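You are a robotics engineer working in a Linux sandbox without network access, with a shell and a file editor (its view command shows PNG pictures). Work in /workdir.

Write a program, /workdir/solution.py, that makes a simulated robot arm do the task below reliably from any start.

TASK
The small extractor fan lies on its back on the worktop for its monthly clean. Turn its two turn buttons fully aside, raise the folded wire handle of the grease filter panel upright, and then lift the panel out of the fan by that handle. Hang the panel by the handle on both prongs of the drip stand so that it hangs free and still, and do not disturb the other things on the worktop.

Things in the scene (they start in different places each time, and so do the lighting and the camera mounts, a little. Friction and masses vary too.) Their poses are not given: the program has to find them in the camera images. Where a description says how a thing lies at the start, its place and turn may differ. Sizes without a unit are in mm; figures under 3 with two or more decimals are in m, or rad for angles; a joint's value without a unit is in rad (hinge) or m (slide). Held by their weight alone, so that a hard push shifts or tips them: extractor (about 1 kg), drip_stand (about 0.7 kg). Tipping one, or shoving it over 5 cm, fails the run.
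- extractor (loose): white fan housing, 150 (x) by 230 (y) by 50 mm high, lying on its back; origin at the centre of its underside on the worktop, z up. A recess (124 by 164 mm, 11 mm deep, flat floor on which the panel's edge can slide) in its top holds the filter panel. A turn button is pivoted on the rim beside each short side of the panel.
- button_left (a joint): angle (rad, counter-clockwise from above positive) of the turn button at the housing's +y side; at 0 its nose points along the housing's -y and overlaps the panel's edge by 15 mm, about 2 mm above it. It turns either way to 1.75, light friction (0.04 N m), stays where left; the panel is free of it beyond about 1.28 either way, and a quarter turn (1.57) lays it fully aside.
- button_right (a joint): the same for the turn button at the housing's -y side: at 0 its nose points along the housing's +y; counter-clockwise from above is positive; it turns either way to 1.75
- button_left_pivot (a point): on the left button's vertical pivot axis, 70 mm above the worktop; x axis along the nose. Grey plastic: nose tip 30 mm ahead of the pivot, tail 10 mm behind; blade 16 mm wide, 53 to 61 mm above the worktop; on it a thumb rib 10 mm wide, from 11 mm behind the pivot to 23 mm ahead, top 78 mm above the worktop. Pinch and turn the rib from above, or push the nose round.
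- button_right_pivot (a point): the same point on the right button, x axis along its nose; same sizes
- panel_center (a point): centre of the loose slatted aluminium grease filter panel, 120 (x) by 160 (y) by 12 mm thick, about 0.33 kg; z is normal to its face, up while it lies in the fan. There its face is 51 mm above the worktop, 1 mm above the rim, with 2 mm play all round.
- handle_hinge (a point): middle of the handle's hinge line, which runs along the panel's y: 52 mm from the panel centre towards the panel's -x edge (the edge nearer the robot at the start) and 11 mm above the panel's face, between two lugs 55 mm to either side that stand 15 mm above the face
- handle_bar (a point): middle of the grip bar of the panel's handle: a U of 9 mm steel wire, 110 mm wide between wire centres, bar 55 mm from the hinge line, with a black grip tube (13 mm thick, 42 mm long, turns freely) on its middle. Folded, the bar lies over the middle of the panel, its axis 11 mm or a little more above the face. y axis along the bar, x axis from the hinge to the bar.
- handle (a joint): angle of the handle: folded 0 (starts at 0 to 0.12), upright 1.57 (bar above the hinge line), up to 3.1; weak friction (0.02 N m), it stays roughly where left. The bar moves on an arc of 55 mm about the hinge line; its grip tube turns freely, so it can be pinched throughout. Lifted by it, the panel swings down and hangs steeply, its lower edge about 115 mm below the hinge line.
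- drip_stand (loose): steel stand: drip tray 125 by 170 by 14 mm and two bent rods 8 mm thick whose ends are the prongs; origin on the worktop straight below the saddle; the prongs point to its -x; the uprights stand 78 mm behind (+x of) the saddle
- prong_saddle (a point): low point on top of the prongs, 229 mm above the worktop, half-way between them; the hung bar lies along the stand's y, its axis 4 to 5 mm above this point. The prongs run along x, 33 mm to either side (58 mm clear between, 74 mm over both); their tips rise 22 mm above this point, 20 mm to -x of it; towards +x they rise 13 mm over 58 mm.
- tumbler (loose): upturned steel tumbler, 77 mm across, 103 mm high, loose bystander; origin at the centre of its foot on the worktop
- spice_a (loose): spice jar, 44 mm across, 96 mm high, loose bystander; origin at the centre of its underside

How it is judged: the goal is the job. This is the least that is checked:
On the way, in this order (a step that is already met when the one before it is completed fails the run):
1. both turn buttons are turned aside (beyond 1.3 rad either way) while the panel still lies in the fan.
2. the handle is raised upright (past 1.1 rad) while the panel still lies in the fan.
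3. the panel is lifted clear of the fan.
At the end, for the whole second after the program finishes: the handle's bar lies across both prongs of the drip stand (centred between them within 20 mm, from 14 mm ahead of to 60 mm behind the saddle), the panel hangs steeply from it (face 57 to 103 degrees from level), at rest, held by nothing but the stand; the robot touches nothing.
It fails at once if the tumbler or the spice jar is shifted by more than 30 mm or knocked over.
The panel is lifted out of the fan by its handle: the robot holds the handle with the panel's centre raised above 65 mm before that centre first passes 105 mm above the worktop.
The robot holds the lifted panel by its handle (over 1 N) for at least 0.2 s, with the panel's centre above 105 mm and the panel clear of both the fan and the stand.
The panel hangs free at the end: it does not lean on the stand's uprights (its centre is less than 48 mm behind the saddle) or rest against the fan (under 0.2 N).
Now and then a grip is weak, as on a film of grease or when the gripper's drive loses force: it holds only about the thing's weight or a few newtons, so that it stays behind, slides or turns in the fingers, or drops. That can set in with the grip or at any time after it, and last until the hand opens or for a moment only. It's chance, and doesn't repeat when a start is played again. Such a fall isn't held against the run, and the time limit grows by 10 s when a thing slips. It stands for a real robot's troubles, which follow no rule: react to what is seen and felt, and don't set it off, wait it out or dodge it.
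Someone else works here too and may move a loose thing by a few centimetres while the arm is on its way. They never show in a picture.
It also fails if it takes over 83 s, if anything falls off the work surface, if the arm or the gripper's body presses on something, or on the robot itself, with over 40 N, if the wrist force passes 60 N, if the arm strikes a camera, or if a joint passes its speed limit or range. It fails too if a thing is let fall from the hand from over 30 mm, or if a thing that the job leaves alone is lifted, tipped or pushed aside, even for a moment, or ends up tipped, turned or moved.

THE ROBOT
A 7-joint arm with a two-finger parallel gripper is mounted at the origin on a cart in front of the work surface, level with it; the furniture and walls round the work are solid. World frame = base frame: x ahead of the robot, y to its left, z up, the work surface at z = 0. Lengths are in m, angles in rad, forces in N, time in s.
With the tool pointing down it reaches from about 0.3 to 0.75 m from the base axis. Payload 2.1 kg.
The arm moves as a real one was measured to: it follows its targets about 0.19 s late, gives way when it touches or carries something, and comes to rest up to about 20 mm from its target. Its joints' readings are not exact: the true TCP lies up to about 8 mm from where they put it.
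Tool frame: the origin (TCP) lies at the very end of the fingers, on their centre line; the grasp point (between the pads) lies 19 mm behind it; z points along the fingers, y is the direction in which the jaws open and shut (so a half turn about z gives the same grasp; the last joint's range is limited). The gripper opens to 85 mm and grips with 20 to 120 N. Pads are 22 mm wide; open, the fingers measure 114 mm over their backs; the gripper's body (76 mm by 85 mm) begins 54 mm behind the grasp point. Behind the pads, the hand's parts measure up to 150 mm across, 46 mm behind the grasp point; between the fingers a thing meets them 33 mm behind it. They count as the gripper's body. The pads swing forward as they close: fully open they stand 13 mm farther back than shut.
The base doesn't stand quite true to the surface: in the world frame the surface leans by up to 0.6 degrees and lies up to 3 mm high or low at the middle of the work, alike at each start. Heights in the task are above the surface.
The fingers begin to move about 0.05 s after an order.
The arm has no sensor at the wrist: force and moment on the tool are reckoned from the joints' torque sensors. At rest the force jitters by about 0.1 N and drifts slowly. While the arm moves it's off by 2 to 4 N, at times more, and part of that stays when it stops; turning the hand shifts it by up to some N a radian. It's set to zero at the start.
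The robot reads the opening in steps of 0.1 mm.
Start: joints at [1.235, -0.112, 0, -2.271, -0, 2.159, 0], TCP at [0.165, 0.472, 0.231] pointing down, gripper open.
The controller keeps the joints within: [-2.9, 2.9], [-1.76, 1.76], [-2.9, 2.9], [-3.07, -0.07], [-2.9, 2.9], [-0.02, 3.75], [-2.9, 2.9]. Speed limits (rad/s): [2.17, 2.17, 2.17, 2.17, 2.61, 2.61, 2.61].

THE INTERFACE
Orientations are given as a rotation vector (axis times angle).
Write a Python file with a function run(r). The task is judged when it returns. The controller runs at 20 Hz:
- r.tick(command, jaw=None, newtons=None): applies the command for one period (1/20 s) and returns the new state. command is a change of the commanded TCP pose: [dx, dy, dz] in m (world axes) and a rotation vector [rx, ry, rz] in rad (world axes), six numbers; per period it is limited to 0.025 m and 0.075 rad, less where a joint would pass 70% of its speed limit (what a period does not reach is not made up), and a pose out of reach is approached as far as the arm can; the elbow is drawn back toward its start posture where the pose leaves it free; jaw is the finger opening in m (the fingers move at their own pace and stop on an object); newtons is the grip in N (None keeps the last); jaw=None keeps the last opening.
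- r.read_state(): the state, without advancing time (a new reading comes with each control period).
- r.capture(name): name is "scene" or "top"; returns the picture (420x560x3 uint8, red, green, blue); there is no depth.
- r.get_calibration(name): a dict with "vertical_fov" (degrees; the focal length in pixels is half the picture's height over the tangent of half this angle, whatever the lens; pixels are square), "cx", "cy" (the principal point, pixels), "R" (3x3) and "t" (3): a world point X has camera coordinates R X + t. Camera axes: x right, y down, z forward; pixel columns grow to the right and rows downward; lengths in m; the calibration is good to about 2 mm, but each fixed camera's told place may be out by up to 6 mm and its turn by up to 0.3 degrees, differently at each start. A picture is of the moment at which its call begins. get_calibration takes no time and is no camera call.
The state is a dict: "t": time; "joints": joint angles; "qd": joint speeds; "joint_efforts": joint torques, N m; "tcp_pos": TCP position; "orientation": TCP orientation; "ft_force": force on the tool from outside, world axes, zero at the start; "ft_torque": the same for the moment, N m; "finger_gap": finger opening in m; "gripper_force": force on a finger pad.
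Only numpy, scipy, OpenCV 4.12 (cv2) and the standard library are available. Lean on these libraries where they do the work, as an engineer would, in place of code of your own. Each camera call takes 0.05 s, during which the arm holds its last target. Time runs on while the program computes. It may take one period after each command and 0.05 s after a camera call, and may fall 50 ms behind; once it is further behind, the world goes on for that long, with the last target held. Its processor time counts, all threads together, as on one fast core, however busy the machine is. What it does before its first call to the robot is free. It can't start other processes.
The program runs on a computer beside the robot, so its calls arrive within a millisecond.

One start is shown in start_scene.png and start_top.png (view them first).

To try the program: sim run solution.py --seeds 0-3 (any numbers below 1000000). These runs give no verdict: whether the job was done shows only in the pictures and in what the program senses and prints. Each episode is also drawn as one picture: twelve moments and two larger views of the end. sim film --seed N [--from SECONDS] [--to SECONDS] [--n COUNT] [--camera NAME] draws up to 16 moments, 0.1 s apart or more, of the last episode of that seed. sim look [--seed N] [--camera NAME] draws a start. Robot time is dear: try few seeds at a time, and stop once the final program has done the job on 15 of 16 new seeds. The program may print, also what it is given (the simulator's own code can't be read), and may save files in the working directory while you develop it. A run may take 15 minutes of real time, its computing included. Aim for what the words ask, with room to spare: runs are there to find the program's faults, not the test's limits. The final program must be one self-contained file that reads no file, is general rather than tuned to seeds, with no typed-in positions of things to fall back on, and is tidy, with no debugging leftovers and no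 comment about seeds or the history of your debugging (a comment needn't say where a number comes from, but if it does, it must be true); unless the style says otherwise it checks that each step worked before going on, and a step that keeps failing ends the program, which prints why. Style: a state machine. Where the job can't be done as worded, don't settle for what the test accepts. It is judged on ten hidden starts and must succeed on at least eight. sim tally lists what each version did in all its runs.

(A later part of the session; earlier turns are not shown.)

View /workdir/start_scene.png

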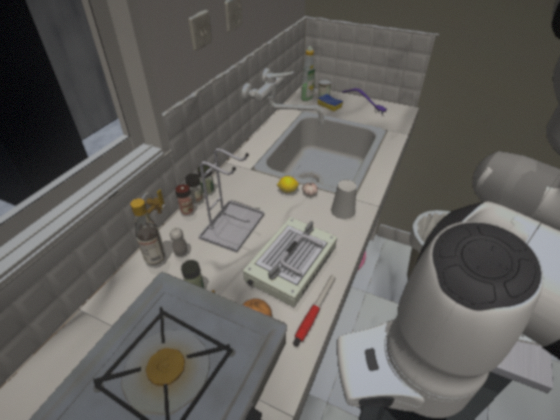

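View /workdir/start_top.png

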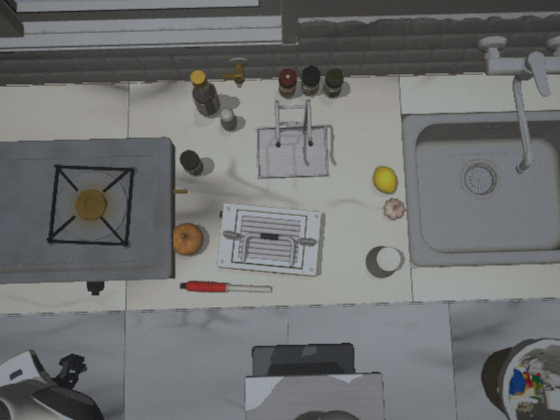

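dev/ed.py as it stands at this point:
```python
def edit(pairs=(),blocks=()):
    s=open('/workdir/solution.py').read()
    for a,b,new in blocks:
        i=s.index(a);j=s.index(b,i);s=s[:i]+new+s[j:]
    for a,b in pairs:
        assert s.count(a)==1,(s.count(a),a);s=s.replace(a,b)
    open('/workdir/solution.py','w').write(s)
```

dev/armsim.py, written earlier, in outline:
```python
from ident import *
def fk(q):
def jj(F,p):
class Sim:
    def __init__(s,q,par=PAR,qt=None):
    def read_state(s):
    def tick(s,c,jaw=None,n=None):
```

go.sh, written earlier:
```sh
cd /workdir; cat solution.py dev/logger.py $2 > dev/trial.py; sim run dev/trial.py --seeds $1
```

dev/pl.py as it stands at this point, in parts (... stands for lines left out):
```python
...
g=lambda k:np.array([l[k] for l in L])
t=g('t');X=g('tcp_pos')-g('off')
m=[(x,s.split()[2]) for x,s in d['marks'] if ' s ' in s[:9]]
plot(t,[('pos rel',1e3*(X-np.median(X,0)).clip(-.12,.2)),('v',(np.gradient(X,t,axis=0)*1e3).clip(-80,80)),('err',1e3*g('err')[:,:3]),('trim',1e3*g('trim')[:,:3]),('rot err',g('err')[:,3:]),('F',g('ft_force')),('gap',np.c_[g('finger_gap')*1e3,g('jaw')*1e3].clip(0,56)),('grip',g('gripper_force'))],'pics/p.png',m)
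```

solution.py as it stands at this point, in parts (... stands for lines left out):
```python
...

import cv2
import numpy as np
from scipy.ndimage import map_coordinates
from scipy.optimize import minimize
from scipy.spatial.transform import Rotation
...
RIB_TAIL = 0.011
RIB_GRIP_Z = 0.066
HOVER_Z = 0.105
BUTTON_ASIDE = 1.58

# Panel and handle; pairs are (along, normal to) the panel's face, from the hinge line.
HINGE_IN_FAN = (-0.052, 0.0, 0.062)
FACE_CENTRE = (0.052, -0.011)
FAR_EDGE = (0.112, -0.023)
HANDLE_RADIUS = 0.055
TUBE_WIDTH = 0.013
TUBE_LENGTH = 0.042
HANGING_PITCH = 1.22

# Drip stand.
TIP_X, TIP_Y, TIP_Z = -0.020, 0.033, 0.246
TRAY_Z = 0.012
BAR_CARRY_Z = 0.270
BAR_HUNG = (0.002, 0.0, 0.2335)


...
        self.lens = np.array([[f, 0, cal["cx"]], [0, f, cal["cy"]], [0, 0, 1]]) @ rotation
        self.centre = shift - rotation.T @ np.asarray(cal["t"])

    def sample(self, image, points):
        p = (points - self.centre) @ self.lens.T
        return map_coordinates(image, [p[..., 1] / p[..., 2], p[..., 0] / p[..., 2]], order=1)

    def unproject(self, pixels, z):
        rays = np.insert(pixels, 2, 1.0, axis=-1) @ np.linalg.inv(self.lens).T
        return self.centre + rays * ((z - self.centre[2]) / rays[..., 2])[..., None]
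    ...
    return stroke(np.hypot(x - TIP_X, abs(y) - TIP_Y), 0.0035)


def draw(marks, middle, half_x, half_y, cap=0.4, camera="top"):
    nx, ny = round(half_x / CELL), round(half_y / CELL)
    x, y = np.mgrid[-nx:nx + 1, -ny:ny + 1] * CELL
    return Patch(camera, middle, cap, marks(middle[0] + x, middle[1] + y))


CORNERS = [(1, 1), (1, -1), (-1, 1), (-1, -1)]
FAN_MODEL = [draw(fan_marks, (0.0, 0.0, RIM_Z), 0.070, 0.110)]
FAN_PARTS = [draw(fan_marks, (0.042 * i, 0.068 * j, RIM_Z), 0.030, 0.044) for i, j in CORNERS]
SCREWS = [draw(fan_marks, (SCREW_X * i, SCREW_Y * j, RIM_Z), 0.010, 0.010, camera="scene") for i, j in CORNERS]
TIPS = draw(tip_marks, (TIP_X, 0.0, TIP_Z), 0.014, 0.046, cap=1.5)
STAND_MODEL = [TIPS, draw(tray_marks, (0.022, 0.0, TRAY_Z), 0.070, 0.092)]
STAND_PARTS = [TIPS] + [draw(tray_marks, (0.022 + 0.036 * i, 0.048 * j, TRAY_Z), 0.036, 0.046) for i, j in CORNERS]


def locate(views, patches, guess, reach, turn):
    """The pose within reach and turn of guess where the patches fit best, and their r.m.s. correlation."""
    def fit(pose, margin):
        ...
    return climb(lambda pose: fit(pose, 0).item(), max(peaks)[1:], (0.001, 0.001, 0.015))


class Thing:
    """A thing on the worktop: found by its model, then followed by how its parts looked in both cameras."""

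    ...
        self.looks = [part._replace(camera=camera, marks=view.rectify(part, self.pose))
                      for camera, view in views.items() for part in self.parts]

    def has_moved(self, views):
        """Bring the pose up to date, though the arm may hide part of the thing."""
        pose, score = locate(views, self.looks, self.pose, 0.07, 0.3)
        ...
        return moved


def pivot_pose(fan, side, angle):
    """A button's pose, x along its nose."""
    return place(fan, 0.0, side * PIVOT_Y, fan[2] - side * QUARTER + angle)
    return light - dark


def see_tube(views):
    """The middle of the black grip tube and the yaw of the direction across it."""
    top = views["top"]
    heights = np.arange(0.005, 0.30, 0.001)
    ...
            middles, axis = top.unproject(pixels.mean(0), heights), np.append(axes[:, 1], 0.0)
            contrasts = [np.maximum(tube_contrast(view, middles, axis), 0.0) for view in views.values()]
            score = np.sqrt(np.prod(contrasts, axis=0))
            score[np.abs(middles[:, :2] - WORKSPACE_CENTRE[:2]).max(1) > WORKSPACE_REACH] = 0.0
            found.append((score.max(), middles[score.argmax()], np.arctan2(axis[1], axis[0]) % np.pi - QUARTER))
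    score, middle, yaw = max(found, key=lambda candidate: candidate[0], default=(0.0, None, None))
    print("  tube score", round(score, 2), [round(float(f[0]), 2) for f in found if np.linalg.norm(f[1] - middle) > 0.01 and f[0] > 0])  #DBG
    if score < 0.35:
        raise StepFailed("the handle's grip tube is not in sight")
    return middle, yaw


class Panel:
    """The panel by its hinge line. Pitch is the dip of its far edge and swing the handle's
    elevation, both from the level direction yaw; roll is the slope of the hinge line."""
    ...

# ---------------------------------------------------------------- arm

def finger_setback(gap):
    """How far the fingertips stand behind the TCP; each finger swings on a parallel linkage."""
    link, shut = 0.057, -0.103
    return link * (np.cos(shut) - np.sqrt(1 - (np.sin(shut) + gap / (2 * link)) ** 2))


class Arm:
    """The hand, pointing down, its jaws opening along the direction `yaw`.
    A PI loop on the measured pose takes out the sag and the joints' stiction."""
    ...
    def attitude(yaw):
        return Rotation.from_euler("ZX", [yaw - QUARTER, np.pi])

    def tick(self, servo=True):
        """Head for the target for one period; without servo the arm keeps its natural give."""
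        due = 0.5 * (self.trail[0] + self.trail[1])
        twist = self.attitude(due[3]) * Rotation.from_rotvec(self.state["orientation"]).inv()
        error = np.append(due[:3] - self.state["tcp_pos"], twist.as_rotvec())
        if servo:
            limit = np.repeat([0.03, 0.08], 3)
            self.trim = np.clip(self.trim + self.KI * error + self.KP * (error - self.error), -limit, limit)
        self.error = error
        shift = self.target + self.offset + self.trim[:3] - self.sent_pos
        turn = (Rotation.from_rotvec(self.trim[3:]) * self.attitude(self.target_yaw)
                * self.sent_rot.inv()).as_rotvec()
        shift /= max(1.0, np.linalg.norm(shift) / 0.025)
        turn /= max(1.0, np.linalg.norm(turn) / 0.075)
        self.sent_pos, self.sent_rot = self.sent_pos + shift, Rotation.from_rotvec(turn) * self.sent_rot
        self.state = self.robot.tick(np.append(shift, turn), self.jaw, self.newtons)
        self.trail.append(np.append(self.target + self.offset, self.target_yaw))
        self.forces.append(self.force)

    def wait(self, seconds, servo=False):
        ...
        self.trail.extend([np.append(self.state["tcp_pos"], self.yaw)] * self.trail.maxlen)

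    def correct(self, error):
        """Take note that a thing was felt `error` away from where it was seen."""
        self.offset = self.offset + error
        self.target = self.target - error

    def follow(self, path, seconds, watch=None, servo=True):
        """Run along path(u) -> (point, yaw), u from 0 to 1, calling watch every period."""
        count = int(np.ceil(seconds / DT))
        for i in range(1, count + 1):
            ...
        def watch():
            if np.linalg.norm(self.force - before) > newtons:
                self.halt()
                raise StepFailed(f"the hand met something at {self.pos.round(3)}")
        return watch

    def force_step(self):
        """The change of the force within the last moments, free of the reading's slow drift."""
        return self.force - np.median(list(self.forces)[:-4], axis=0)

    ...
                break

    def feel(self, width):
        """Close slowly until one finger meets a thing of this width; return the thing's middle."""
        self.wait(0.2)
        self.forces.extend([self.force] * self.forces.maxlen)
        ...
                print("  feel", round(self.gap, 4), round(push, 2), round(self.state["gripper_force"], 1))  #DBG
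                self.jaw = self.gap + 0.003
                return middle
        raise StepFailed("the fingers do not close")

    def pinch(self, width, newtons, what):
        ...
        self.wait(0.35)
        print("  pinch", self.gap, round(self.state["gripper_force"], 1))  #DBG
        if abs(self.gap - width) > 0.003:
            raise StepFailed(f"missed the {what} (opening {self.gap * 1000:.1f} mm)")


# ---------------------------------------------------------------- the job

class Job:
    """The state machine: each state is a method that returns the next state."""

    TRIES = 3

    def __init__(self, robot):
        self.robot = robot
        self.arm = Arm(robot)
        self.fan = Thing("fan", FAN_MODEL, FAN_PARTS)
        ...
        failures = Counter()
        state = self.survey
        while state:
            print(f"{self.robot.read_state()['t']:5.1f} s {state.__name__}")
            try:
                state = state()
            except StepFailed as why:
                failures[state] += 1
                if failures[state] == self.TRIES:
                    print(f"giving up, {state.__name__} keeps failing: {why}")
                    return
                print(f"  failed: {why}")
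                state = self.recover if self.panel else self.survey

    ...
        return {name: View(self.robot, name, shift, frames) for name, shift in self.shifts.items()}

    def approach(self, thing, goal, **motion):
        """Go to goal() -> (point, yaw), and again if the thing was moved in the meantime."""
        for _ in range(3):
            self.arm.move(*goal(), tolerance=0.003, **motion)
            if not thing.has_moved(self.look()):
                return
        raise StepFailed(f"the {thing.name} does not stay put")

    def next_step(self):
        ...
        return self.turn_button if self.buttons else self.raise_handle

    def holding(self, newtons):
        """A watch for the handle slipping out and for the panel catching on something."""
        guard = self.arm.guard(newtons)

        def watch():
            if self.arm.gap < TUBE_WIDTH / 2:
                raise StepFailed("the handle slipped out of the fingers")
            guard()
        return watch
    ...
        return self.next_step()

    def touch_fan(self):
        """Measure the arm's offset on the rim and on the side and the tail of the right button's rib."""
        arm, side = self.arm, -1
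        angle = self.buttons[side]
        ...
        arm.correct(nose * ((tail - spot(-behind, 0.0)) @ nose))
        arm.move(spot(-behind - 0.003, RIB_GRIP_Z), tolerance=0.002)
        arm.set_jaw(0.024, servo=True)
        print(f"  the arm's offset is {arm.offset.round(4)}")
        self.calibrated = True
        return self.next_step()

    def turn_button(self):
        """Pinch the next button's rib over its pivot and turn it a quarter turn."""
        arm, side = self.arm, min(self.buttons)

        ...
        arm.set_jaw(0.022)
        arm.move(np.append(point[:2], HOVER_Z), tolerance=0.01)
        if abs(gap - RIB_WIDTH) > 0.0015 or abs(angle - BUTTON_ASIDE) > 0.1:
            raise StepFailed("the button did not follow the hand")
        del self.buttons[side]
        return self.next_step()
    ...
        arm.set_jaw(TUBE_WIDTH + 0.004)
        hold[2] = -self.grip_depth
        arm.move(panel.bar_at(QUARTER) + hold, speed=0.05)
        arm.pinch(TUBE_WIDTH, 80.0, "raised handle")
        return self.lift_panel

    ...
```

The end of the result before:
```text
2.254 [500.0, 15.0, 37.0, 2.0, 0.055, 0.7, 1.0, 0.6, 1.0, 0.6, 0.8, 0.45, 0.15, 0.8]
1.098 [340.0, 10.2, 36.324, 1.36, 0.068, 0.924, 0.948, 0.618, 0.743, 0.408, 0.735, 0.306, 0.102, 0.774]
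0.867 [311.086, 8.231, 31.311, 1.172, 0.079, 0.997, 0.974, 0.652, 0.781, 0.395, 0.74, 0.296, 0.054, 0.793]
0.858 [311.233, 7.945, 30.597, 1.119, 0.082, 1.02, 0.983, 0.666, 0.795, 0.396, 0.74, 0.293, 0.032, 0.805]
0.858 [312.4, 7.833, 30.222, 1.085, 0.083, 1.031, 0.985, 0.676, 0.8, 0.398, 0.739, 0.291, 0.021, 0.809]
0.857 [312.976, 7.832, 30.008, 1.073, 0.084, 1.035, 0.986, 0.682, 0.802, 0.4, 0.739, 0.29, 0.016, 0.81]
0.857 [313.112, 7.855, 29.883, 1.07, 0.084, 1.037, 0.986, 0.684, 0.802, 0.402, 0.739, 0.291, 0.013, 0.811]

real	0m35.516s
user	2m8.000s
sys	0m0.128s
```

```bash
cd /workdir; cat > /tmp/e.py <<'E'
import sys;sys.path.insert(0,'dev')
from ed import edit
edit(blocks=[
('class Arm:','    @property\n    def pos','''def jacobians(joints):
    """The Jacobians of the flange and of the TCP."""
    frame, origins, axes = np.eye(4), [], []
    for (a, d, twist), angle in zip(LINKS, joints):
        c, s, ct, st = np.cos(angle), np.sin(angle), np.cos(twist), np.sin(twist)
        frame = frame @ [[c, -s, 0, a], [s * ct, c * ct, -st, -st * d], [s * st, c * st, ct, ct * d], [0, 0, 0, 1]]
        origins.append(frame[:3, 3])
        axes.append(frame[:3, 2])
    return [np.hstack([np.cross(axes, origins[-1] + length * axes[-1] - origins), axes]).T
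            for length in (FLANGE_LENGTH, TOOL_LENGTH)]


class Arm:
    """The hand, pointing down, its jaws opening along the direction `yaw`.
    A PI loop on the measured pose takes out the sag; the joints' dry friction is fed forward."""

    G = np.array([0.5, 0.08, 3.0, 0.01, 0.9, 0.5, 3.8, 1.0])

    def __init__(self, robot):
        self.robot = robot
        self.state = robot.read_state()
        self.offset = np.zeros(3)
        self.sent_pos = np.array(self.state["tcp_pos"])
        self.sent_rot = Rotation.from_rotvec(self.state["orientation"])
        self.target, self.target_yaw = self.pos, self.yaw
        self.trail = deque([np.append(self.target, self.target_yaw)] * 7, maxlen=7)
        self.sag, self.trim, self.error = np.zeros(6), np.zeros(6), np.zeros(6)
        self.forces = deque([self.force] * 12, maxlen=12)
        self.jaw, self.newtons = self.gap, 20.0

'''),
('    def tick(self','        shift = self.target','''    def tick(self, servo=True):
        """Head for the target for one period; without servo the arm keeps its natural give."""
        KP, KI, KE, V0, AL, RW, LAG, SD = self.G
        LAGW = np.exp(-0.5 * ((np.arange(7, 0, -1) - LAG) / SD) ** 2)
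        due = np.average(self.trail, axis=0, weights=LAGW)
        twist = self.attitude(due[3]) * Rotation.from_rotvec(self.state["orientation"]).inv()
        self.error = np.append(due[:3] - self.state["tcp_pos"], RW * twist.as_rotvec())
        self.trim = self.sag
        if servo:
            limit = np.repeat([0.03, 0.08], 3)
            self.sag = np.clip(self.sag + KI * self.error, -limit, limit)
            step = np.append(self.target + self.offset, self.target_yaw) - self.trail[-1]
            flange, tcp = jacobians(self.state["joints"])
            rates = np.linalg.pinv(tcp) @ (np.insert(step, 3, [0.0, 0.0]) / DT + KE * self.error)
            stiffness = np.diag(JOINT_STIFFNESS) + flange.T * FLANGE_STIFFNESS @ flange
            lead = tcp @ np.linalg.solve(stiffness, AL * JOINT_FRICTION * np.tanh(rates / V0))
            self.trim = self.sag + KP * self.error + lead
'''),
],pairs=[('def finger_setback','''# Links as (length, offset, twist), modified Denavit-Hartenberg.
LINKS = [(0, 0.333, 0), (0, 0, -QUARTER), (0, 0.316, QUARTER), (0.0825, 0, QUARTER),
         (-0.0825, 0.384, -QUARTER), (0, 0, QUARTER), (0.088, 0, QUARTER)]
FLANGE_LENGTH, TOOL_LENGTH = 0.107, 0.2804

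# A model of how the arm gives way: springs at the joints and at the flange, dry friction in the joints.
JOINT_STIFFNESS = np.array([40.0, 30.0, 50.0, 25.0, 35.0, 25.0, 10.0])
FLANGE_STIFFNESS = np.repeat([310.0, 8.0], 3)
JOINT_FRICTION = np.array([1.0, 1.0, 0.68, 0.8, 0.4, 0.74, 0.29])


def finger_setback''')])
E
python3 /tmp/e.py
cat > dev/tune.py <<'E'
from armsim import *
import solution as S
from multiprocessing import Pool
P0=np.array([313,7.9,30,1.07,.08,1.03,.986,.68,.8,.4,.74,.29,.05,.81])
def cost(a):
    G,k=a;rg=np.random.default_rng(k);par=P0.copy();par[5:12]*=rg.uniform(.85,1.15,7)*[.8,1,1.2][k%3];par[4]*=rg.uniform(.9,1.1)
    s=Sim(np.array([rg.uniform(-.2,.3),.07,0,-2.42+rg.uniform(0,.15),0,2.49,1.6]),par);S.Arm.G=G;A=S.Arm(s);log=[];t0=s.tick
    def tk(c,*x):
        st=t0(c);log.append(np.r_[A.error,c[:3]]);return st
    A.wait(1.5,True);s.tick=tk;T=s.t;fin=[]
    for d,dy,sp in(([0,0,-.05],0,.1),([0,0,.016],0,.1),([.008,-.04,0],0,.1),([0,.025,0],0,.1),([.002,0,0],0,.1),([0,0,0],1.5,.1),([0,0,.04],0,.15),([.01,.1,0],-1.5,.2),([0,0,-.04],0,.08),([-.03,0,.04],0,.05),([.1,.02,.1],0,.1),([0,0,-.03],0,.02)):
        A.move(A.target+d,A.target_yaw+dy,speed=sp);A.wait(.2);fin.append(np.linalg.norm(A.pos-A.target)*1e3)
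    log=np.array(log);e=np.linalg.norm(log[:,:3],axis=1)*1e3
    return [np.sqrt(np.mean(e**2)),e.max(),np.mean(fin),s.t-T,np.abs(log[:,3:5]).max()/G[5],np.std(np.diff(log[:,6:],axis=0))*1e3]
if __name__=='__main__':
    pool=Pool(4);mu=np.log(S.Arm.G);sd=np.array([.6,.5,.7,.6,.15,.5,.08,.3]);rg=np.random.default_rng(0);np.set_printoptions(suppress=True,precision=3,linewidth=200)
    for it in range(9):
        X=mu+sd*rg.normal(size=(24,8));X[0]=mu
        R=np.array(pool.map(cost,[(np.exp(x),k+3*it) for x in X for k in range(3)])).reshape(24,3,-1).mean(1);c=R@[1,.2,.7,.12,20,.15]
        o=np.argsort(c)[:6];print(np.exp(mu),R[0],c[0].round(2),c[o[0]].round(2),flush=True);mu=X[o].mean(0);sd=.6*sd+.4*X[o].std(0)
E
time OMP_NUM_THREADS=1 python3 dev/tune.py
```

```text
[0.5  0.08 3.   0.01 0.9  0.5  3.8  1.  ] [ 3.201 11.074  1.302 23.183  0.017  1.04 ] 9.6 9.15
[0.469 0.091 2.565 0.008 0.865 0.5   4.03  1.172] [ 2.867  9.809  1.262 22.483  0.015  1.106] 8.88 7.98
[0.457 0.065 2.857 0.007 0.881 0.472 4.26  1.508] [ 2.783  9.255  1.51  22.117  0.014  1.286] 8.82 7.63
[0.52  0.056 1.912 0.007 0.93  0.438 4.752 1.362] [ 2.158  7.564  1.388 22.317  0.015  1.041] 7.78 7.01
[0.427 0.051 1.767 0.006 0.984 0.484 5.112 1.326] [ 1.844  6.253  1.038 23.95   0.015  1.012] 7.14 6.86
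[0.429 0.043 1.956 0.005 0.967 0.539 5.2   1.188] [ 1.864  6.244  1.186 21.017  0.014  1.172] 6.93 6.85
[0.388 0.038 2.092 0.004 0.931 0.591 5.229 1.057] [ 1.935  6.148  1.21  20.25   0.014  1.34 ] 6.92 6.83
[0.399 0.038 2.301 0.003 0.916 0.523 5.32  1.045] [ 1.874  5.774  0.973 20.15   0.015  1.418] 6.64 6.63
[0.495 0.039 2.08  0.003 0.936 0.513 5.337 0.977] [ 1.947  6.026  1.155 19.183  0.015  1.476] 6.78 6.7

real	3m37.028s
user	13m4.862s
sys	0m0.263s
```

```bash
cd /workdir; cat > /tmp/e.py <<'E'
import sys;sys.path.insert(0,'dev')
from ed import edit
edit(blocks=[
('            step = np.append(self.target + self.offset','            self.trim = self.sag + KP','''            recent = np.array([self.trail[-2], self.trail[-1], np.append(self.target + self.offset, self.target_yaw)])
            before, now = np.insert(np.diff(recent, axis=0), [3, 3], 0.0, axis=1) / DT
            flange, tcp = jacobians(self.state["joints"])
            rate, gain, amend = np.array([now, (now - before) / DT, KE * self.error]) @ np.linalg.pinv(tcp).T
            stiffness, damping, inertia = (np.diag(joints) + flange.T * np.repeat(hand, 3) @ flange
                                           for joints, hand in (STIFFNESS, DAMPING, INERTIA))
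            torque = AL * FRICTION * np.tanh((rate + amend) / V0) + KB * damping @ rate + KM * inertia @ gain
            lead = tcp @ np.linalg.solve(stiffness, torque)
'''),
('# A model of how','\n\ndef finger_setback','''# A model of how the arm gives way: (at each joint, at the flange along and about its axes).
STIFFNESS = [40.0, 30.0, 50.0, 25.0, 35.0, 25.0, 10.0], [310.0, 8.0]
DAMPING = [4.0, 6.0, 5.0, 5.0, 3.0, 2.0, 1.0], [30.0, 1.1]
INERTIA = [0.4, 0.9, 0.4, 0.2, 0.0, 0.0, 0.0], [3.5, 0.03]
FRICTION = np.array([1.0, 1.0, 0.68, 0.8, 0.4, 0.74, 0.29])
''')],pairs=[('LAG, SD = self.G','LAG, SD, KB, KM = self.G'),('[0.5, 0.08, 3.0, 0.01, 0.9, 0.5, 3.8, 1.0]','[0.45, 0.05, 2.0, 0.004, 0.92, 0.5, 2.6, 0.6, 1.0, 1.0]')])
E
python3 /tmp/e.py; sed -i 's/.08,.3\]);rg/.08,.3,.08,.3]);rg/; s/size=(24,8)/size=(24,10)/' dev/tune.py;  time OMP_NUM_THREADS=1 python3 dev/tune.py
```

```text
[0.45  0.05  2.    0.004 0.92  0.5   2.6   0.6   1.    1.   ] [ 1.862  5.648  1.301 18.4    0.009  1.528] 6.53 6.0
[0.347 0.05  2.189 0.004 0.912 0.645 2.533 0.625 0.937 1.272] [ 1.49   4.246  0.965 18.267  0.009  1.63 ] 5.62 5.62
[0.275 0.05  1.942 0.004 0.892 0.573 2.466 0.607 0.902 1.317] [ 1.609  4.804  1.032 21.167  0.008  1.348] 6.19 5.71
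[0.308 0.045 2.354 0.004 0.918 0.441 2.52  0.622 0.858 1.434] [ 1.442  4.085  0.951 19.467  0.01   1.474] 5.69 5.48
[0.289 0.052 2.023 0.004 0.906 0.386 2.505 0.568 0.836 1.445] [ 1.389  3.553  0.765 17.     0.012  1.403] 5.12 5.12
[0.436 0.044 1.864 0.003 0.878 0.333 2.483 0.598 0.844 1.43 ] [ 1.398  3.749  0.81  17.6    0.009  1.413] 5.22 5.22
[0.387 0.036 1.889 0.003 0.896 0.384 2.463 0.657 0.853 1.416] [ 1.484  4.122  0.905 17.683  0.008  1.468] 5.44 5.2
[0.415 0.037 2.026 0.003 0.901 0.319 2.549 0.621 0.839 1.404] [ 1.376  3.735  0.872 17.617  0.011  1.439] 5.27 5.27
[0.421 0.034 1.762 0.003 0.919 0.282 2.567 0.645 0.83  1.359] [ 1.336  3.59   0.83  17.2    0.007  1.451] 5.06 4.9

real	2m59.218s
user	10m43.831s
sys	0m0.183s
```

```bash
cd /workdir; cat > dev/sw.py <<'E'
import pickle,sys,numpy as np,cv2
d=pickle.load(open('data/r_0.06124.pkl','rb'))
I=[(t,cv2.cvtColor(im,cv2.COLOR_RGB2GRAY)) for t,n,im,s in d['pics'] if n=='scene' and t>59.5]
p=np.float32([[[250,228]],[[268,212]],[[241,245]]])
for t,g in I:
    q,_,_=cv2.calcOpticalFlowPyrLK(I[0][1],g,p,None,winSize=(15,15),maxLevel=0);print(round(t,2),(q-p).ravel().round(2))
E
python3 dev/sw.py
```

```text
60.03 [0. 0. 0. 0. 0. 0.]
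60.13 [ 0.01  0.   -0.    0.02 -0.04 -0.05]
60.23 [-0.02 -0.03 -0.17 -0.07  0.02  0.02]
60.33 [-0.11 -0.06 -0.3  -0.14 -0.03 -0.04]
60.43 [-0.11 -0.08 -0.31 -0.14  0.01 -0.  ]
60.53 [-0.13 -0.09 -0.17 -0.08 -0.02 -0.03]
60.63 [-0.02 -0.05 -0.17 -0.08  0.02  0.01]
60.73 [-0.02 -0.04 -0.18 -0.08  0.   -0.  ]
60.83 [-0.03 -0.04 -0.18 -0.08  0.01 -0.01]
60.93 [-0.03 -0.03 -0.17 -0.07  0.01 -0.01]
61.03 [-0.02 -0.04 -0.15 -0.06  0.01 -0.01]
61.13 [-0.02 -0.04 -0.17 -0.08  0.05  0.03]
61.23 [-0.02 -0.03 -0.16 -0.07  0.03  0.  ]
```

```bash
cd /workdir; cat > /tmp/tail.py <<'E'
class Panel:
    """Where the panel and its handle are. Pitch is the dip of the far edge and swing the handle's
    elevation, both from the level direction yaw; roll is the slope of the hinge line."""

    def __init__(self, bar, yaw, roll, pitch, swing):
        self.bar, self.yaw, self.roll, self.pitch, self.swing = bar, yaw, roll, pitch, swing
        self.ahead, self.across, self.up = Rotation.from_euler("ZX", [yaw, roll]).as_matrix().T
        self.hinge = bar - self.turned(HANDLE, -swing)

    @classmethod
    def seated(cls, fan, swing):
        x, z = np.add(HINGE_IN_FAN, HANDLE[0] * np.array([np.cos(swing), np.sin(swing)]))
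        return cls(place(fan, x, 0.0, z), fan[2], 0.0, 0.0, swing)

    def turned(self, lever, pitch):
        """The vector of a lever (along, normal) from the hinge line, dipped by pitch."""
        c, s = np.cos(pitch), np.sin(pitch)
        return (np.multiply.outer(c * lever[0] + s * lever[1], self.ahead)
                + np.multiply.outer(c * lever[1] - s * lever[0], self.up))

    def bar_at(self, swing):
        return self.hinge + self.turned(HANDLE, -swing)


def see_seated_panel(bar, fan):
    lever = bar - Panel.seated(fan, 0.0).hinge
    panel = Panel.seated(fan, np.arctan2(max(lever[2], 0.0), lever @ heading(fan[2])))
    if np.linalg.norm(panel.bar - bar) > 0.008:
        raise StepFailed("the handle is not where the panel's hinge allows")
    return panel


def see_fallen_panel(views, bar, yaw):
    """Fit the slats of a panel that is joined to the given bar."""
    x, y = np.mgrid[-0.057:0.0571:0.002, -0.076:0.0761:0.008]
    marks = slat_marks(x, y).ravel()

    def fit(angles):
        panel = Panel(bar, *angles)
        face = (panel.hinge + panel.turned((x + FACE_CENTRE[0], FACE_CENTRE[1]), panel.pitch)
                + y[..., None] * panel.across)
        return np.mean([np.corrcoef(marks, np.minimum(view.sample(view.dark, face), 0.4).ravel())[0, 1]
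                        for view in views.values()])

    starts = sorted(((yaw, 0.0, pitch, swing) for pitch in np.arange(-0.4, 1.3, 0.15)
                     for swing in np.arange(-0.6, 3.5, 0.07) if 0.0 <= pitch + swing <= 3.15), key=fit)
    angles, score = max((climb(fit, start, (0.05, 0.1, 0.1, 0.04)) for start in starts[-6:]), key=lambda c: c[1])
    print(f"  the panel lies loose, bar at {bar.round(3)}, angles {angles.round(2)} (match {score:.2f})")
    return Panel(bar, *angles)


def see_sway(robot, points, shift):
    """How far, in pixels, the given points move in the scene camera during one swing of the panel."""
    views = [View(robot, "scene", shift, 2) for _ in range(7)]
    pixels = np.float32(views[0].project(points))
    tracks = [cv2.calcOpticalFlowPyrLK(np.uint8(views[0].grey), np.uint8(view.grey), pixels, None,
                                       winSize=(15, 15), maxLevel=1)[0] for view in views]
    return np.median(np.linalg.norm(np.ptp(tracks, axis=0), axis=1))


# ---------------------------------------------------------------- arm

# Links as (length, offset, twist), modified Denavit-Hartenberg.
LINKS = [(0, 0.333, 0), (0, 0, -QUARTER), (0, 0.316, QUARTER), (0.0825, 0, QUARTER),
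         (-0.0825, 0.384, -QUARTER), (0, 0, QUARTER), (0.088, 0, QUARTER)]
FLANGE_LENGTH, TOOL_LENGTH = 0.107, 0.2804
JOINT_STEP = 0.65 * DT * np.repeat([2.17, 2.61], [4, 3])
PAD_HALF_WIDTH = 0.011
LOOK_POINT = np.array([0.32, -0.20, 0.28])  # the hand hides the work from neither camera here

# A model of how the arm gives way: (at each joint, at the flange along and about its axes).
STIFFNESS = [40.0, 30.0, 50.0, 25.0, 35.0, 25.0, 10.0], [310.0, 8.0]
DAMPING = [3.4, 5.1, 4.3, 4.3, 2.6, 1.7, 0.9], [25.0, 0.9]
INERTIA = [0.5, 1.2, 0.5, 0.25, 0.0, 0.0, 0.0], [4.5, 0.04]
FRICTION = np.array([0.9, 0.9, 0.6, 0.72, 0.36, 0.67, 0.26])


def finger_setback(gap):
    """How far the fingertips stand behind the TCP; each finger swings on a parallel linkage."""
    link, shut = 0.057, -0.103
    return link * (np.cos(shut) - np.sqrt(1 - (np.sin(shut) + gap / (2 * link)) ** 2))


def jacobians(joints):
    """The Jacobians of the flange and of the TCP."""
    frame, origins, axes = np.eye(4), [], []
    for (a, d, twist), angle in zip(LINKS, joints):
        c, s, ct, st = np.cos(angle), np.sin(angle), np.cos(twist), np.sin(twist)
        frame = frame @ [[c, -s, 0, a], [s * ct, c * ct, -st, -st * d], [s * st, c * st, ct, ct * d], [0, 0, 0, 1]]
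        origins.append(frame[:3, 3])
        axes.append(frame[:3, 2])
    return [np.hstack([np.cross(axes, origins[-1] + length * axes[-1] - origins), axes]).T
            for length in (FLANGE_LENGTH, TOOL_LENGTH)]


class Arm:
    """The hand, pointing down, its jaws opening along the direction `yaw`. The command leads the
    target by what friction, damping, inertia and load hold back, and a PI loop trims the rest."""

    KP, KI = 0.4, 0.06

    def __init__(self, robot):
        self.robot = robot
        self.state = robot.read_state()
        self.offset = np.zeros(3)
        self.sent_pos, self.sent_rot = self.pos, self.rotation
        self.trail = deque(maxlen=3)
        self.aim(self.pos, self.yaw)
        self.sag = np.zeros(6)
        self.forces = deque([self.force], maxlen=12)
        self.jaw, self.newtons, self.load = self.gap, 20.0, 0.0

    @property
    def pos(self):
        return self.state["tcp_pos"] - self.offset

    @property
    def rotation(self):
        return Rotation.from_rotvec(self.state["orientation"])

    @property
    def yaw(self):
        jaws = self.rotation.apply([0.0, -1.0, 0.0])
        return np.arctan2(jaws[1], jaws[0])

    @property
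    def gap(self):
        return self.state["finger_gap"]

    @property
    def force(self):
        return np.array(self.state["ft_force"])

    @staticmethod
    def attitude(yaw):
        return Rotation.from_euler("ZX", [yaw - QUARTER, np.pi])

    def aim(self, point, yaw):
        """Set a target that is at rest."""
        self.target, self.target_yaw = point, yaw
        self.trail.extend([np.append(point + self.offset, yaw)] * self.trail.maxlen)

    def correct(self, error):
        """Take note that a thing was felt `error` away from where it was seen."""
        self.offset = self.offset + error
        self.target = self.target - error

    def tick(self, servo=True):
        """Head for the target for one period; without servo the joints rest on their friction."""
        due = 0.5 * (self.trail[0] + self.trail[1])
        twist = (self.attitude(due[3]) * self.rotation.inv()).as_rotvec()
        error = np.append(due[:3] - self.state["tcp_pos"], 0.35 * twist)
        self.error = error  #DBG
        error = error * servo
        self.sag = np.clip(self.sag + self.KI * error, -0.03, 0.03)
        self.trail.append(np.append(self.target + self.offset, self.target_yaw))

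        flange, tcp = jacobians(self.state["joints"])
        to_joints = np.linalg.pinv(tcp)
        stiffness, damping, inertia = (np.diag(joints) + flange.T * np.repeat(hand, 3) @ flange
                                       for joints, hand in (STIFFNESS, DAMPING, INERTIA))
        last_rate, rate = np.insert(np.diff(self.trail, axis=0), [3, 3], 0.0, axis=1) @ to_joints.T / DT
        torque = (FRICTION * np.tanh((rate + 2.0 * to_joints @ error) / 0.003) + damping @ rate
                  + inertia @ (rate - last_rate) / DT + tcp[2] * self.load)
        lead = tcp @ np.linalg.solve(stiffness, torque) + self.sag + self.KP * error
        self.trim = lead  #DBG

        attitude = Rotation.from_rotvec(lead[3:]) * self.attitude(self.target_yaw)
        step = np.append(self.trail[-1][:3] + lead[:3] - self.sent_pos, (attitude * self.sent_rot.inv()).as_rotvec())
        step /= max(1.0, np.linalg.norm(step[:3]) / 0.025, np.linalg.norm(step[3:]) / 0.075,
                    np.max(np.abs(to_joints @ step) / JOINT_STEP))
        self.sent_pos, self.sent_rot = self.sent_pos + step[:3], Rotation.from_rotvec(step[3:]) * self.sent_rot
        self.state = self.robot.tick(step, self.jaw, self.newtons)
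        self.forces.append(self.force)

    def wait(self, seconds, servo=False):
        for _ in range(round(seconds / DT)):
            self.tick(servo)

    def follow(self, path, seconds, watch):
        """Run along path(u) -> (point, yaw), u from 0 to 1, calling watch every period."""
        count = int(np.ceil(seconds / DT))
        for i in range(1, count + 1):
            self.target, self.target_yaw = path(ease(i / count))
            self.tick()
            watch()

    def settle(self, tolerance, watch):
        for _ in range(14):
            self.tick()
            watch()
            if np.linalg.norm(self.pos - self.target) < tolerance and abs(self.yaw - self.target_yaw) < 0.03:
                return
        if np.linalg.norm(self.pos - self.target) > tolerance + 0.008:
            raise StepFailed(f"the hand does not reach {self.target.round(3)}")

    def move(self, point, yaw=None, speed=0.2, tolerance=0.002, watch=None):
        start, start_yaw = self.target, self.target_yaw
        turn = 0.0 if yaw is None else yaw - start_yaw
        seconds = max(0.4 + np.linalg.norm(point - start) / speed, 1.35 * abs(turn))
        watch = watch or self.guard(10.0 + 7.0 * abs(turn))
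        self.follow(lambda u: (start + u * (point - start), start_yaw + u * turn), seconds, watch)
        self.settle(tolerance, watch)

    def guard(self, newtons):
        """A watch that fails when the force changes by more than newtons."""
        before = self.force

        def watch():
            if np.linalg.norm(self.force - before) > newtons:
                raise StepFailed(f"the hand met something at {self.pos.round(3)}")
        return watch

    def force_step(self):
        """The change of the force within the last moments, free of the reading's slow drift."""
        return self.force - np.median(list(self.forces)[:6], axis=0)

    def creep(self, direction, distance, newtons, speed=0.02):
        """Go slowly along direction until something pushes back; tell whether it did."""
        self.forces.extend([self.force] * self.forces.maxlen)
        start = self.target
        for i in range(1, round(distance / speed / DT) + 5):
            self.target = start + direction * min(distance, i * speed * DT)
            self.tick()
            if self.force_step() @ direction < -newtons:
                self.aim(start + direction * ((self.pos - start) @ direction), self.target_yaw)
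                return True
        return False

    def touch(self, what, *motion):
        """Creep up to a thing that has to be there; return where the TCP meets it."""
        if not self.creep(*motion):
            raise StepFailed(f"did not feel the {what}")
        return self.pos

    def set_jaw(self, gap, servo=False):
        self.jaw = gap
        for _ in range(20):
            self.tick(servo)
            if abs(self.gap - gap) < 0.002:
                break

    def feel(self, width):
        """Close slowly until one finger meets a thing of this width; return the thing's middle."""
        self.wait(0.15)
        self.forces.extend([self.force] * self.forces.maxlen)
        self.newtons = 20.0
        axis = heading(self.yaw)
        for _ in range(70):
            self.jaw = max(self.jaw - 0.0015, 0.0)
            self.tick(servo=False)
            push = self.force_step() @ axis
            if abs(push) > 1.2 or self.gap < width + 0.0012:
                print("  feel", round(self.gap, 4), round(push, 2), round(self.state["gripper_force"], 1))  #DBG
                self.jaw = self.gap + 0.002
                return self.pos + np.sign(push) * axis * max(self.gap - width, 0.0) / 2
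        raise StepFailed("the fingers do not close")

    def centre_on(self, width):
        """Put the thing between the fingers in the middle, so that a pinch will not push it."""
        middle = self.feel(width)
        print("  centre", (middle - self.target).round(4))  #DBG
        if np.linalg.norm(middle - self.pos) > 0.001:
            axis = heading(self.yaw)
            self.move(self.target + axis * ((middle - self.target) @ axis), tolerance=0.001)

    def pinch(self, what, width, newtons):
        self.jaw, self.newtons = 0.0, newtons
        self.wait(0.3)
        self.aim(self.pos, self.target_yaw)
        print("  pinch", self.gap, round(self.state["gripper_force"], 1))  #DBG
        if abs(self.gap - width) > 0.004:
            raise StepFailed(f"missed the {what} (opening {self.gap * 1000:.1f} mm)")


# ---------------------------------------------------------------- the job

class Job:
    """The state machine: each state is a method that returns the next state.

    survey -> touch_fan -> turn_button (twice) -> take_handle -> raise_handle -> lift_panel
    -> carry_panel -> hang_panel -> withdraw -> survey -> finish

    A state that fails its check leads to withdraw and survey, which picks up from what it sees."""

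    TRIES = 3

    def __init__(self, robot):
        self.robot = robot
        self.arm = Arm(robot)
        self.fan = Thing("fan", FAN_MODEL, FAN_PARTS)
        self.stand = Thing("stand", STAND_MODEL, STAND_PARTS)
        self.shifts = {"top": np.zeros(3), "scene": np.zeros(3)}
        self.buttons = {}  # the angles of those still to be turned
        self.panel = None
        self.seated = True
        self.calibrated = self.lifted = False
        self.grip_depth = 0.0  # of the bar behind the TCP

    def run(self):
        failures = Counter()
        state = self.survey
        while state:
            print(f"{self.robot.read_state()['t']:5.1f} s {state.__name__}")
            try:
                state = state()
            except StepFailed as why:
                failures[state] += 1
                if failures[state] == self.TRIES:
                    print(f"giving up, {state.__name__} keeps failing: {why}")
                    return
                print(f"  failed: {why}")
                self.arm.aim(self.arm.pos, self.arm.yaw)
                state = self.withdraw if self.panel else self.survey

    def look(self, frames=1):
        return {name: View(self.robot, name, shift, frames) for name, shift in self.shifts.items()}

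    def approach(self, thing, goal, **motion):
        """Go to goal() -> (point, yaw), and again if the thing was moved in the meantime."""
        for _ in range(self.TRIES):
            self.arm.move(*goal(), tolerance=0.004, **motion)
            self.arm.tick(servo=False)
            thing.follow(self.look())
            if np.linalg.norm(goal()[0] - self.arm.target) < 0.004:
                return
        raise StepFailed(f"the {thing.name} does not stay put")

    def holding(self, newtons):
        """A watch for the handle slipping out and for the panel catching on something."""
        guard = self.arm.guard(newtons)

        def watch():
            if self.arm.gap < TUBE_WIDTH / 2:
                raise StepFailed("the handle slipped out of the fingers")
            guard()
        return watch

    def next_step(self):
        if not self.calibrated:
            return self.touch_fan
        return self.turn_button if self.buttons else self.take_handle

    def survey(self):
        """Find everything while the arm is out of the way, and decide what is left to do."""
        views = self.look(frames=2)
        if self.lifted:
            self.stand.follow(views)
            self.seated = is_seated(views, self.fan.pose)
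        else:
            self.stand.find(views)
        if self.seated:
            self.fan.find(views)
            if not self.lifted:
                self.shifts["scene"] += align_scene_camera(views, self.fan.pose)
                self.stand.memorise(views)
            self.fan.memorise(views)
            angles = {side: see_button(views, self.fan.pose, side) for side in (-1, 1)}
            print("  buttons", np.round(list(angles.values()), 2))  #DBG
            self.buttons = {side: angle for side, angle in angles.items() if abs(angle) < BUTTON_CLEAR}
            bar, _ = see_tube(views, Panel.seated(self.fan.pose, 0.0).hinge, HANDLE[0] + 0.01)
            self.panel = see_seated_panel(bar, self.fan.pose)
            return self.next_step()

        seat = place(self.stand.pose, *BAR_HUNG)
        bar, yaw = see_tube(views, seat, 0.45)
        if np.all(np.abs(Rotation.from_euler("z", -self.stand.pose[2]).apply(bar - seat)) < (0.03, 0.016, 0.012)):
            print("  hung", (bar - seat).round(4), round(yaw - self.stand.pose[2], 3))  #DBG
            self.panel = Panel(bar, self.stand.pose[2], 0.0, HANGING_PITCH, QUARTER)
            return self.finish
        self.panel = see_fallen_panel(views, bar, yaw)
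        return self.take_handle

    def touch_fan(self):
        """Measure the arm's offset on the rim and on the side and the tail of a button's rib."""
        arm = self.arm
        side, angle = min(self.buttons.items())

        def spot(along, z):
            return place(pivot_pose(self.fan.pose, side, angle), along, 0.0, z)

        arm.jaw = 0.056
        self.approach(self.fan, lambda: (spot(0.0, HOVER_Z + 0.01), self.fan.pose[2] + angle))
        nose = heading(pivot_pose(self.fan.pose, side, angle)[2])
        across = np.cross(UP, nose)

        arm.move(spot(0.0, RIM_Z + 0.012), self.fan.pose[2] + angle, speed=0.1, tolerance=0.003)
        rim = arm.touch("fan's rim", -UP, 0.032, 2.5)
        arm.correct(UP * (rim[2] + finger_setback(arm.gap) - RIM_Z))

        arm.move(spot(0.003, RIB_GRIP_Z), speed=0.1)
        rib = arm.feel(RIB_WIDTH)
        arm.correct(across * ((rib - spot(0.0, 0.0)) @ across))

        behind = -RIB_TAIL - PAD_HALF_WIDTH
        arm.jaw += 0.008
        arm.move(spot(behind - 0.019, RIB_GRIP_Z), speed=0.1)
        arm.set_jaw(0.0, servo=True)
        tail = arm.touch("rib's tail", nose, 0.04, 1.6)
        arm.correct(nose * ((tail - spot(behind, 0.0)) @ nose))
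        arm.move(spot(behind - 0.002, RIB_GRIP_Z))
        arm.set_jaw(0.022, servo=True)
        print(f"  the arm's offset is {arm.offset.round(4)}")
        self.calibrated = True
        return self.next_step()

    def turn_button(self):
        """Pinch the next button's rib over its pivot and turn it a quarter turn."""
        arm = self.arm
        side, angle = min(self.buttons.items())

        def over_pivot(z):
            return place(self.fan.pose, 0.0, side * PIVOT_Y, z), self.fan.pose[2] + angle

        if np.linalg.norm(arm.pos - over_pivot(RIB_GRIP_Z)[0]) > 0.035:
            arm.jaw = 0.028
            self.approach(self.fan, lambda: over_pivot(HOVER_Z))
        arm.move(*over_pivot(RIB_GRIP_Z), speed=0.08, tolerance=0.001)
        arm.centre_on(RIB_WIDTH)
        arm.pinch("button's rib", RIB_WIDTH, 30.0)
        arm.move(arm.target, self.fan.pose[2] + QUARTER)

        angle, gap = arm.yaw - self.fan.pose[2], arm.gap
        print(f"  turned to {angle:.2f} rad, opening {gap * 1000:.1f} mm")
        if abs(gap - RIB_WIDTH) > 0.002 or abs(angle - QUARTER) > 0.1:
            raise StepFailed("the button did not follow the hand")
        del self.buttons[side]
        arm.set_jaw(0.024)
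        arm.move(np.append(arm.target[:2], HOVER_Z), tolerance=0.01)
        return self.next_step()

    def take_handle(self):
        """Straddle the grip tube as deep as what lies under it allows, and pinch it."""
        arm = self.arm

        def over_bar():
            if self.seated:
                self.panel = Panel.seated(self.fan.pose, self.panel.swing)
            return np.append(self.panel.bar[:2], max(self.panel.bar[2] + 0.035, HOVER_Z)), self.panel.yaw

        if self.seated:
            arm.jaw = 0.030
            self.approach(self.fan, over_bar)
        else:
            arm.jaw = 0.036
            arm.move(*over_bar(), tolerance=0.004)
        bar = self.panel.bar
        arm.move(bar + 0.002 * UP, self.panel.yaw, speed=0.08)
        if arm.creep(-UP, GRIP_DEPTH + 0.002, 2.5):
            print("  face", arm.pos.round(4))  #DBG
            arm.move(arm.target + 0.002 * UP, tolerance=0.0015)
        if bar[2] - arm.pos[2] < 0.003:
            raise StepFailed("there is no room for the fingers round the grip tube")
        arm.centre_on(TUBE_WIDTH)
        arm.pinch("grip tube", TUBE_WIDTH, 40.0)
        self.grip_depth = bar[2] - arm.pos[2]
        return self.raise_handle

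    def raise_handle(self):
        """Swing the handle up. For the last stretch the jaws only guide the tube, which then
        rises to the middle of the pads without pulling on the panel."""
        arm, panel = self.arm, self.panel
        hold = arm.target - panel.bar
        loosen = np.arcsin(np.clip(1 - (GRIP_DEPTH - self.grip_depth) / HANDLE[0], np.sin(panel.swing), 1.0))
        arc = (loosen if panel.swing < QUARTER else np.pi - loosen) - panel.swing
        watch = self.holding(10.0)
        arm.follow(lambda u: (panel.bar_at(panel.swing + u * arc) + hold, panel.yaw), 0.3 + 1.2 * abs(arc), watch)
        arm.settle(0.003, watch)
        arm.set_jaw(TUBE_WIDTH + 0.004)
        self.grip_depth = GRIP_DEPTH
        arm.move(panel.bar_at(QUARTER) + np.append(hold[:2], -GRIP_DEPTH), speed=0.06)
        arm.pinch("raised handle", TUBE_WIDTH, 80.0)
        return self.lift_panel

    def lift_panel(self):
        """Tilt the panel up, its far edge sliding to rest below the hand, so that it leaves without a swing."""
        arm, panel = self.arm, self.panel
        start, tilt = arm.target, max(HANGING_PITCH - panel.pitch, 0.0)
        watch = self.holding(9.0)
        self.lifted = True

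        def path(u):
            arm.load = PANEL_WEIGHT * (1 + u) / 2
            rise = panel.turned(FAR_EDGE, panel.pitch) - panel.turned(FAR_EDGE, panel.pitch + u * tilt)
            return start + rise - 0.037 * tilt * np.sin(u * QUARTER) * panel.ahead, panel.yaw

        arm.follow(path, 0.4 + 2.0 * tilt, watch)
        arm.move(np.append(arm.target[:2], BAR_CARRY_Z - self.grip_depth), speed=0.08, tolerance=0.005, watch=watch)
        return self.carry_panel

    def carry_panel(self):
        def before_prongs():
            x, z = BAR_WAY_IN[0]
            return place(self.stand.pose, x, 0.0, z - self.grip_depth), self.stand.pose[2]

        self.stand.follow(self.look())
        self.approach(self.stand, before_prongs, speed=0.08, watch=self.holding(8.0))
        return self.hang_panel

    def hang_panel(self):
        """Thread the handle over the prongs' tips, lower it until they bear it, and let go."""
        arm, stand = self.arm, self.stand.pose
        xs, zs = np.transpose(BAR_WAY_IN)
        height = PchipInterpolator(xs, zs - self.grip_depth)

        def path(u):
            x = xs[0] + u * (xs[-1] - xs[0])
            return place(stand, x, 0.0, height(x)), stand[2]

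        watch = self.holding(5.0)
        arm.follow(path, 2.0, watch)
        arm.settle(0.002, watch)
        contact = arm.touch("prongs", -UP, zs[-1] - BAR_HUNG[2] + 0.014, 2.0)
        print("  seat off", (contact + self.grip_depth * UP - place(stand, *BAR_HUNG)).round(4))  #DBG
        arm.load = 0.0
        arm.wait(0.4)
        for gap in np.linspace(TUBE_WIDTH, 0.026, 7):
            arm.jaw = gap
            arm.tick(servo=False)
        return self.withdraw

    def withdraw(self):
        """Let go and get out of the cameras' way."""
        arm = self.arm
        arm.load = 0.0
        arm.set_jaw(max(arm.gap, 0.03))
        arm.move(np.append(arm.target[:2], max(arm.target[2] + 0.07, 0.15)), speed=0.15, tolerance=0.01)
        arm.move(LOOK_POINT, 0.0, speed=0.25, tolerance=0.02)
        arm.wait(0.1)
        return self.survey

    def finish(self):
        """Wait until the hung panel is still."""
        panel = self.panel
        edge = panel.hinge + panel.turned((np.linspace(0.0, 0.11, 5), -0.017), panel.pitch) + 0.08 * panel.across
        for _ in range(8):
            sway = see_sway(self.robot, edge, self.shifts["scene"])
            if sway < 0.15:
                print(f"  the panel hangs still on the stand (sway {sway:.2f} pixels)")
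                return None
        raise StepFailed("the panel keeps swinging")


def run(r):
    Job(r).run()
E
cat > /tmp/e.py <<'E'
import sys;sys.path.insert(0,'dev')
from ed import edit
s=open('solution.py').read();open('solution.py','w').write(s[:s.index('class Panel')]+open('/tmp/tail.py').read())
edit(blocks=[
('    def has_moved','def pivot_pose','''    def follow(self, views):
        """Bring the pose up to date, though the arm may hide part of the thing."""
        pose, score = locate(views, self.looks, self.pose, 0.07, 0.3)
        change = pose - self.pose
        print(f"  track {self.name} {change.round(4)} {score:.2f}")  #DBG
        if score < 0.3:
            raise StepFailed(f"lost sight of the {self.name} (match {score:.2f})")
        if np.hypot(*change[:2]) > 0.003 or abs(change[2]) > 0.03:
            print(f"  the {self.name} has moved by {change.round(3)}")
        self.pose = pose


def align_scene_camera(views, fan):
    """Shift the scene camera so that it sees the fan's screws where the top camera does."""
    seen, score = locate(views, [screw._replace(camera="scene") for screw in SCREWS], fan, 0.03, 0.0)
    if score < 0.45:
        raise StepFailed(f"the cameras do not agree on the fan (match {score:.2f})")
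    shift = np.append((fan - seen)[:2], 0.0)
    views["scene"].centre += shift
    return shift


def is_seated(views, fan):
    """Whether the panel lies in the fan's recess, square between the four screws."""
    pose, score = locate(views, FAN_MODEL, fan, 0.06, 0.3)
    print("  seated?", round(score, 2), round(correlate(views, SCREWS, pose).item(), 2))  #DBG
    return score > 0.5 and correlate(views, SCREWS, pose).item() > 0.6


'''),
('def locate(','class Thing','''def correlate(views, patches, pose, margin=0):
    """The patches' r.m.s. correlation with the pictures, for each shift of pose by up to margin cells."""
    maps = [cv2.matchTemplate(views[patch.camera].rectify(patch, pose, margin), patch.marks, cv2.TM_CCOEFF_NORMED)
            for patch in patches]
    return np.sqrt(np.mean(np.maximum(maps, 0.0) ** 2, axis=0))


def locate(views, patches, guess, reach, turn):
    """The pose within reach and turn of guess where the patches fit best, and how well they do."""
    margin, steps = round(reach / CELL), round(turn / 0.05)
    peaks = []
    for yaw in guess[2] + 0.05 * np.arange(-steps, steps + 1):
        pose = (guess[0], guess[1], yaw)
        _, score, _, (column, row) = cv2.minMaxLoc(correlate(views, patches, pose, margin))
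        peaks.append((score, *place(pose, (row - margin) * CELL, (column - margin) * CELL, yaw)))
    return climb(lambda pose: correlate(views, patches, pose).item(), max(peaks)[1:], (0.001, 0.001, 0.015))


'''),
('    def sample(','    def unproject','''    def project(self, points):
        rays = (points - self.centre) @ self.lens.T
        return rays[..., :2] / rays[..., 2:]

    def sample(self, image, points):
        pixels = self.project(points)
        return map_coordinates(image, [pixels[..., 1], pixels[..., 0]], order=1)

''')],
pairs=[(', camera="scene") for i, j in CORNERS]',') for i, j in CORNERS]'),(', cap=0.4, camera="top"):',', cap=0.4):'),('return Patch(camera, middle','return Patch("top", middle'),
('def see_tube(views):\n    """The middle of the black grip tube and','def see_tube(views, near, reach):\n    """The middle of the black grip tube, within reach of near, and'),
('score[np.abs(middles[:, :2] - WORKSPACE_CENTRE[:2]).max(1) > WORKSPACE_REACH] = 0.0','score[np.linalg.norm(middles - near, axis=1) > reach] = 0.0'),
('[round(float(f[0]), 2) for f in found if np.linalg.norm(f[1] - middle) > 0.01 and f[0] > 0]','max([0] + [round(float(f[0]), 2) for f in found if np.linalg.norm(f[1] - middle) > 0.01])'),
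('BUTTON_ASIDE = 1.58','BUTTON_CLEAR = 1.42'),('(-0.052, 0.0, 0.062)','(-0.052, 0.062)'),('HANDLE_RADIUS = 0.055','HANDLE = (0.055, 0.0)'),
('TUBE_LENGTH = 0.042\n','GRIP_DEPTH = 0.023\nPANEL_WEIGHT = 3.2\n'),
('BAR_CARRY_Z = 0.270\n','BAR_CARRY_Z = 0.275\nBAR_WAY_IN = [(-0.065, BAR_CARRY_Z), (-0.026, 0.282), (0.002, 0.264)]  # (x, z), over the tips\n'),
('from scipy.ndimage','from scipy.interpolate import PchipInterpolator\nfrom scipy.ndimage'),
])
E
python3 /tmp/e.py; sed -i 's/jaw=jaw,off/jaw=jaw,sag=a.sag.copy(),P=a.sent_pos,Q=a.sent_rot.as_rotvec(),off/' dev/logger.py; sed -i "s/('rot err',g('err')\[:,3:\])/('sag',1e3*g('sag'))/" dev/pl.py; sh dev/go.sh 2-3
```

```text
seed 2: ran (50.05 s, 0.95 s of it while the program computed)
  peaks (forces smoothed over 0.04 s; joint_speed as a share of its limit): {'wrist_N': 6.18, 'joint_speed': 0.62}
  printed:
    tag 0.07334
      0.0 s survey
      stand at [ 0.683  0.052 -0.121] (match 0.79)
      fan at [ 0.48   0.04  -0.077] (match 0.68)
      buttons [ 0.07 -0.07]
      tube score 1.25 0
      0.7 s touch_fan
      track fan [-0.      0.0001 -0.0004] 0.82
      feel 0.011 -2.1 1.1
      the arm's offset is [-0.001  -0.0052  0.0027]
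     11.5 s turn_button
      feel 0.0101 0.15 2.7
      centre [-0.0001  0.0001  0.0003]
      pinch 0.008976 29.9
      turned to 1.57 rad, opening 9.0 mm
     16.1 s turn_button
      track fan [ 0.0004 -0.001  -0.0017] 0.47
      feel 0.0101 -1.56 3.8
      centre [ 0.0001 -0.0002 -0.    ]
      pinch 0.009112 29.6
      turned to 1.57 rad, opening 9.1 mm
     24.6 s take_handle
      track fan [-0.0005 -0.0006  0.0142] 0.49
      face [0.4833 0.0391 0.0495]
      feel 0.0136 0.55 0.7
      centre [ 0.0007  0.0011 -0.0012]
      pinch 0.011424 39.1
     30.4 s raise_handle
      pinch 0.010608 77.9
     33.3 s lift_panel
     37.4 s carry_panel
      track stand [0. 0. 0.] 0.97
      track stand [-0.0011  0.     -0.009 ] 0.56
     40.1 s hang_panel
      seat off [0.0006 0.0004 0.004 ]
     44.3 s withdraw
     47.7 s survey
      track stand [ 0.0009 -0.      0.0092] 0.68
      seated? 0.29 0.41
      tube score 1.08 0.81
      hung [ 0.0027  0.0015 -0.0025] 0.004
     48.0 s finish
      the panel hangs still on the stand (sway 0.02 pixels)
    end 48.75
seed 3: ran (50.25 s, 0.8 s of it while the program computed)
  peaks (forces smoothed over 0.04 s; joint_speed as a share of its limit): {'wrist_N': 7.51, 'joint_speed': 0.63}; upsets: ['drip_stand was moved 25 mm at 3.4 s']
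  printed:
    tag 0.06353
      0.0 s survey
      stand at [ 0.697 -0.126  0.006] (match 0.67)
      fan at [0.532 0.1   0.115] (match 0.76)
      buttons [ 0.04 -0.03]
      tube score 1.04 0
      0.7 s touch_fan
      track fan [-0.0002  0.0001 -0.0022] 0.66
      feel 0.0216 1.78 0.8
      the arm's offset is [0.0053 0.0023 0.0027]
     11.5 s turn_button
      feel 0.0101 -1.91 3.3
      centre [-0.0004  0.0001  0.0001]
      pinch 0.009112 29.3
      turned to 1.57 rad, opening 9.1 mm
     16.1 s turn_button
      track fan [ 0.0002 -0.0002 -0.0008] 0.59
      feel 0.0101 0.5 2.9
      centre [0.0002 0.0004 0.0002]
      pinch 0.009112 29.4
      turned to 1.57 rad, opening 9.1 mm
     23.8 s take_handle
      track fan [-0.0007  0.0002  0.0088] 0.37
      face [0.5347 0.099  0.0503]
      feel 0.0136 -0.52 0.2
      centre [ 0.0001  0.0011 -0.0011]
      pinch 0.011424 38.9
     29.8 s raise_handle
      pinch 0.010608 77.9
     32.7 s lift_panel
     36.8 s carry_panel
      track stand [-0.0125  0.0212  0.0092] 0.80
      the stand has moved by [-0.013  0.021  0.009]
      track stand [ 0.0002  0.0003 -0.0088] 0.54
     40.4 s hang_panel
      seat off [0.0009 0.0003 0.0038]
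     44.7 s withdraw
     47.8 s survey
      track stand [-0.0004 -0.0003 -0.0022] 0.57
      seated? 0.26 0.26
      tube score 0.96 0.44
      hung [0.0057 0.0033 0.0025] 0.017
     48.2 s finish
      the panel hangs still on the stand (sway 0.02 pixels)
    end 48.95
seed 2 drawn, picture: /workdir/pics/film_16_2.png
seed 3 drawn, picture: /workdir/pics/film_16_3.png
2 run
```

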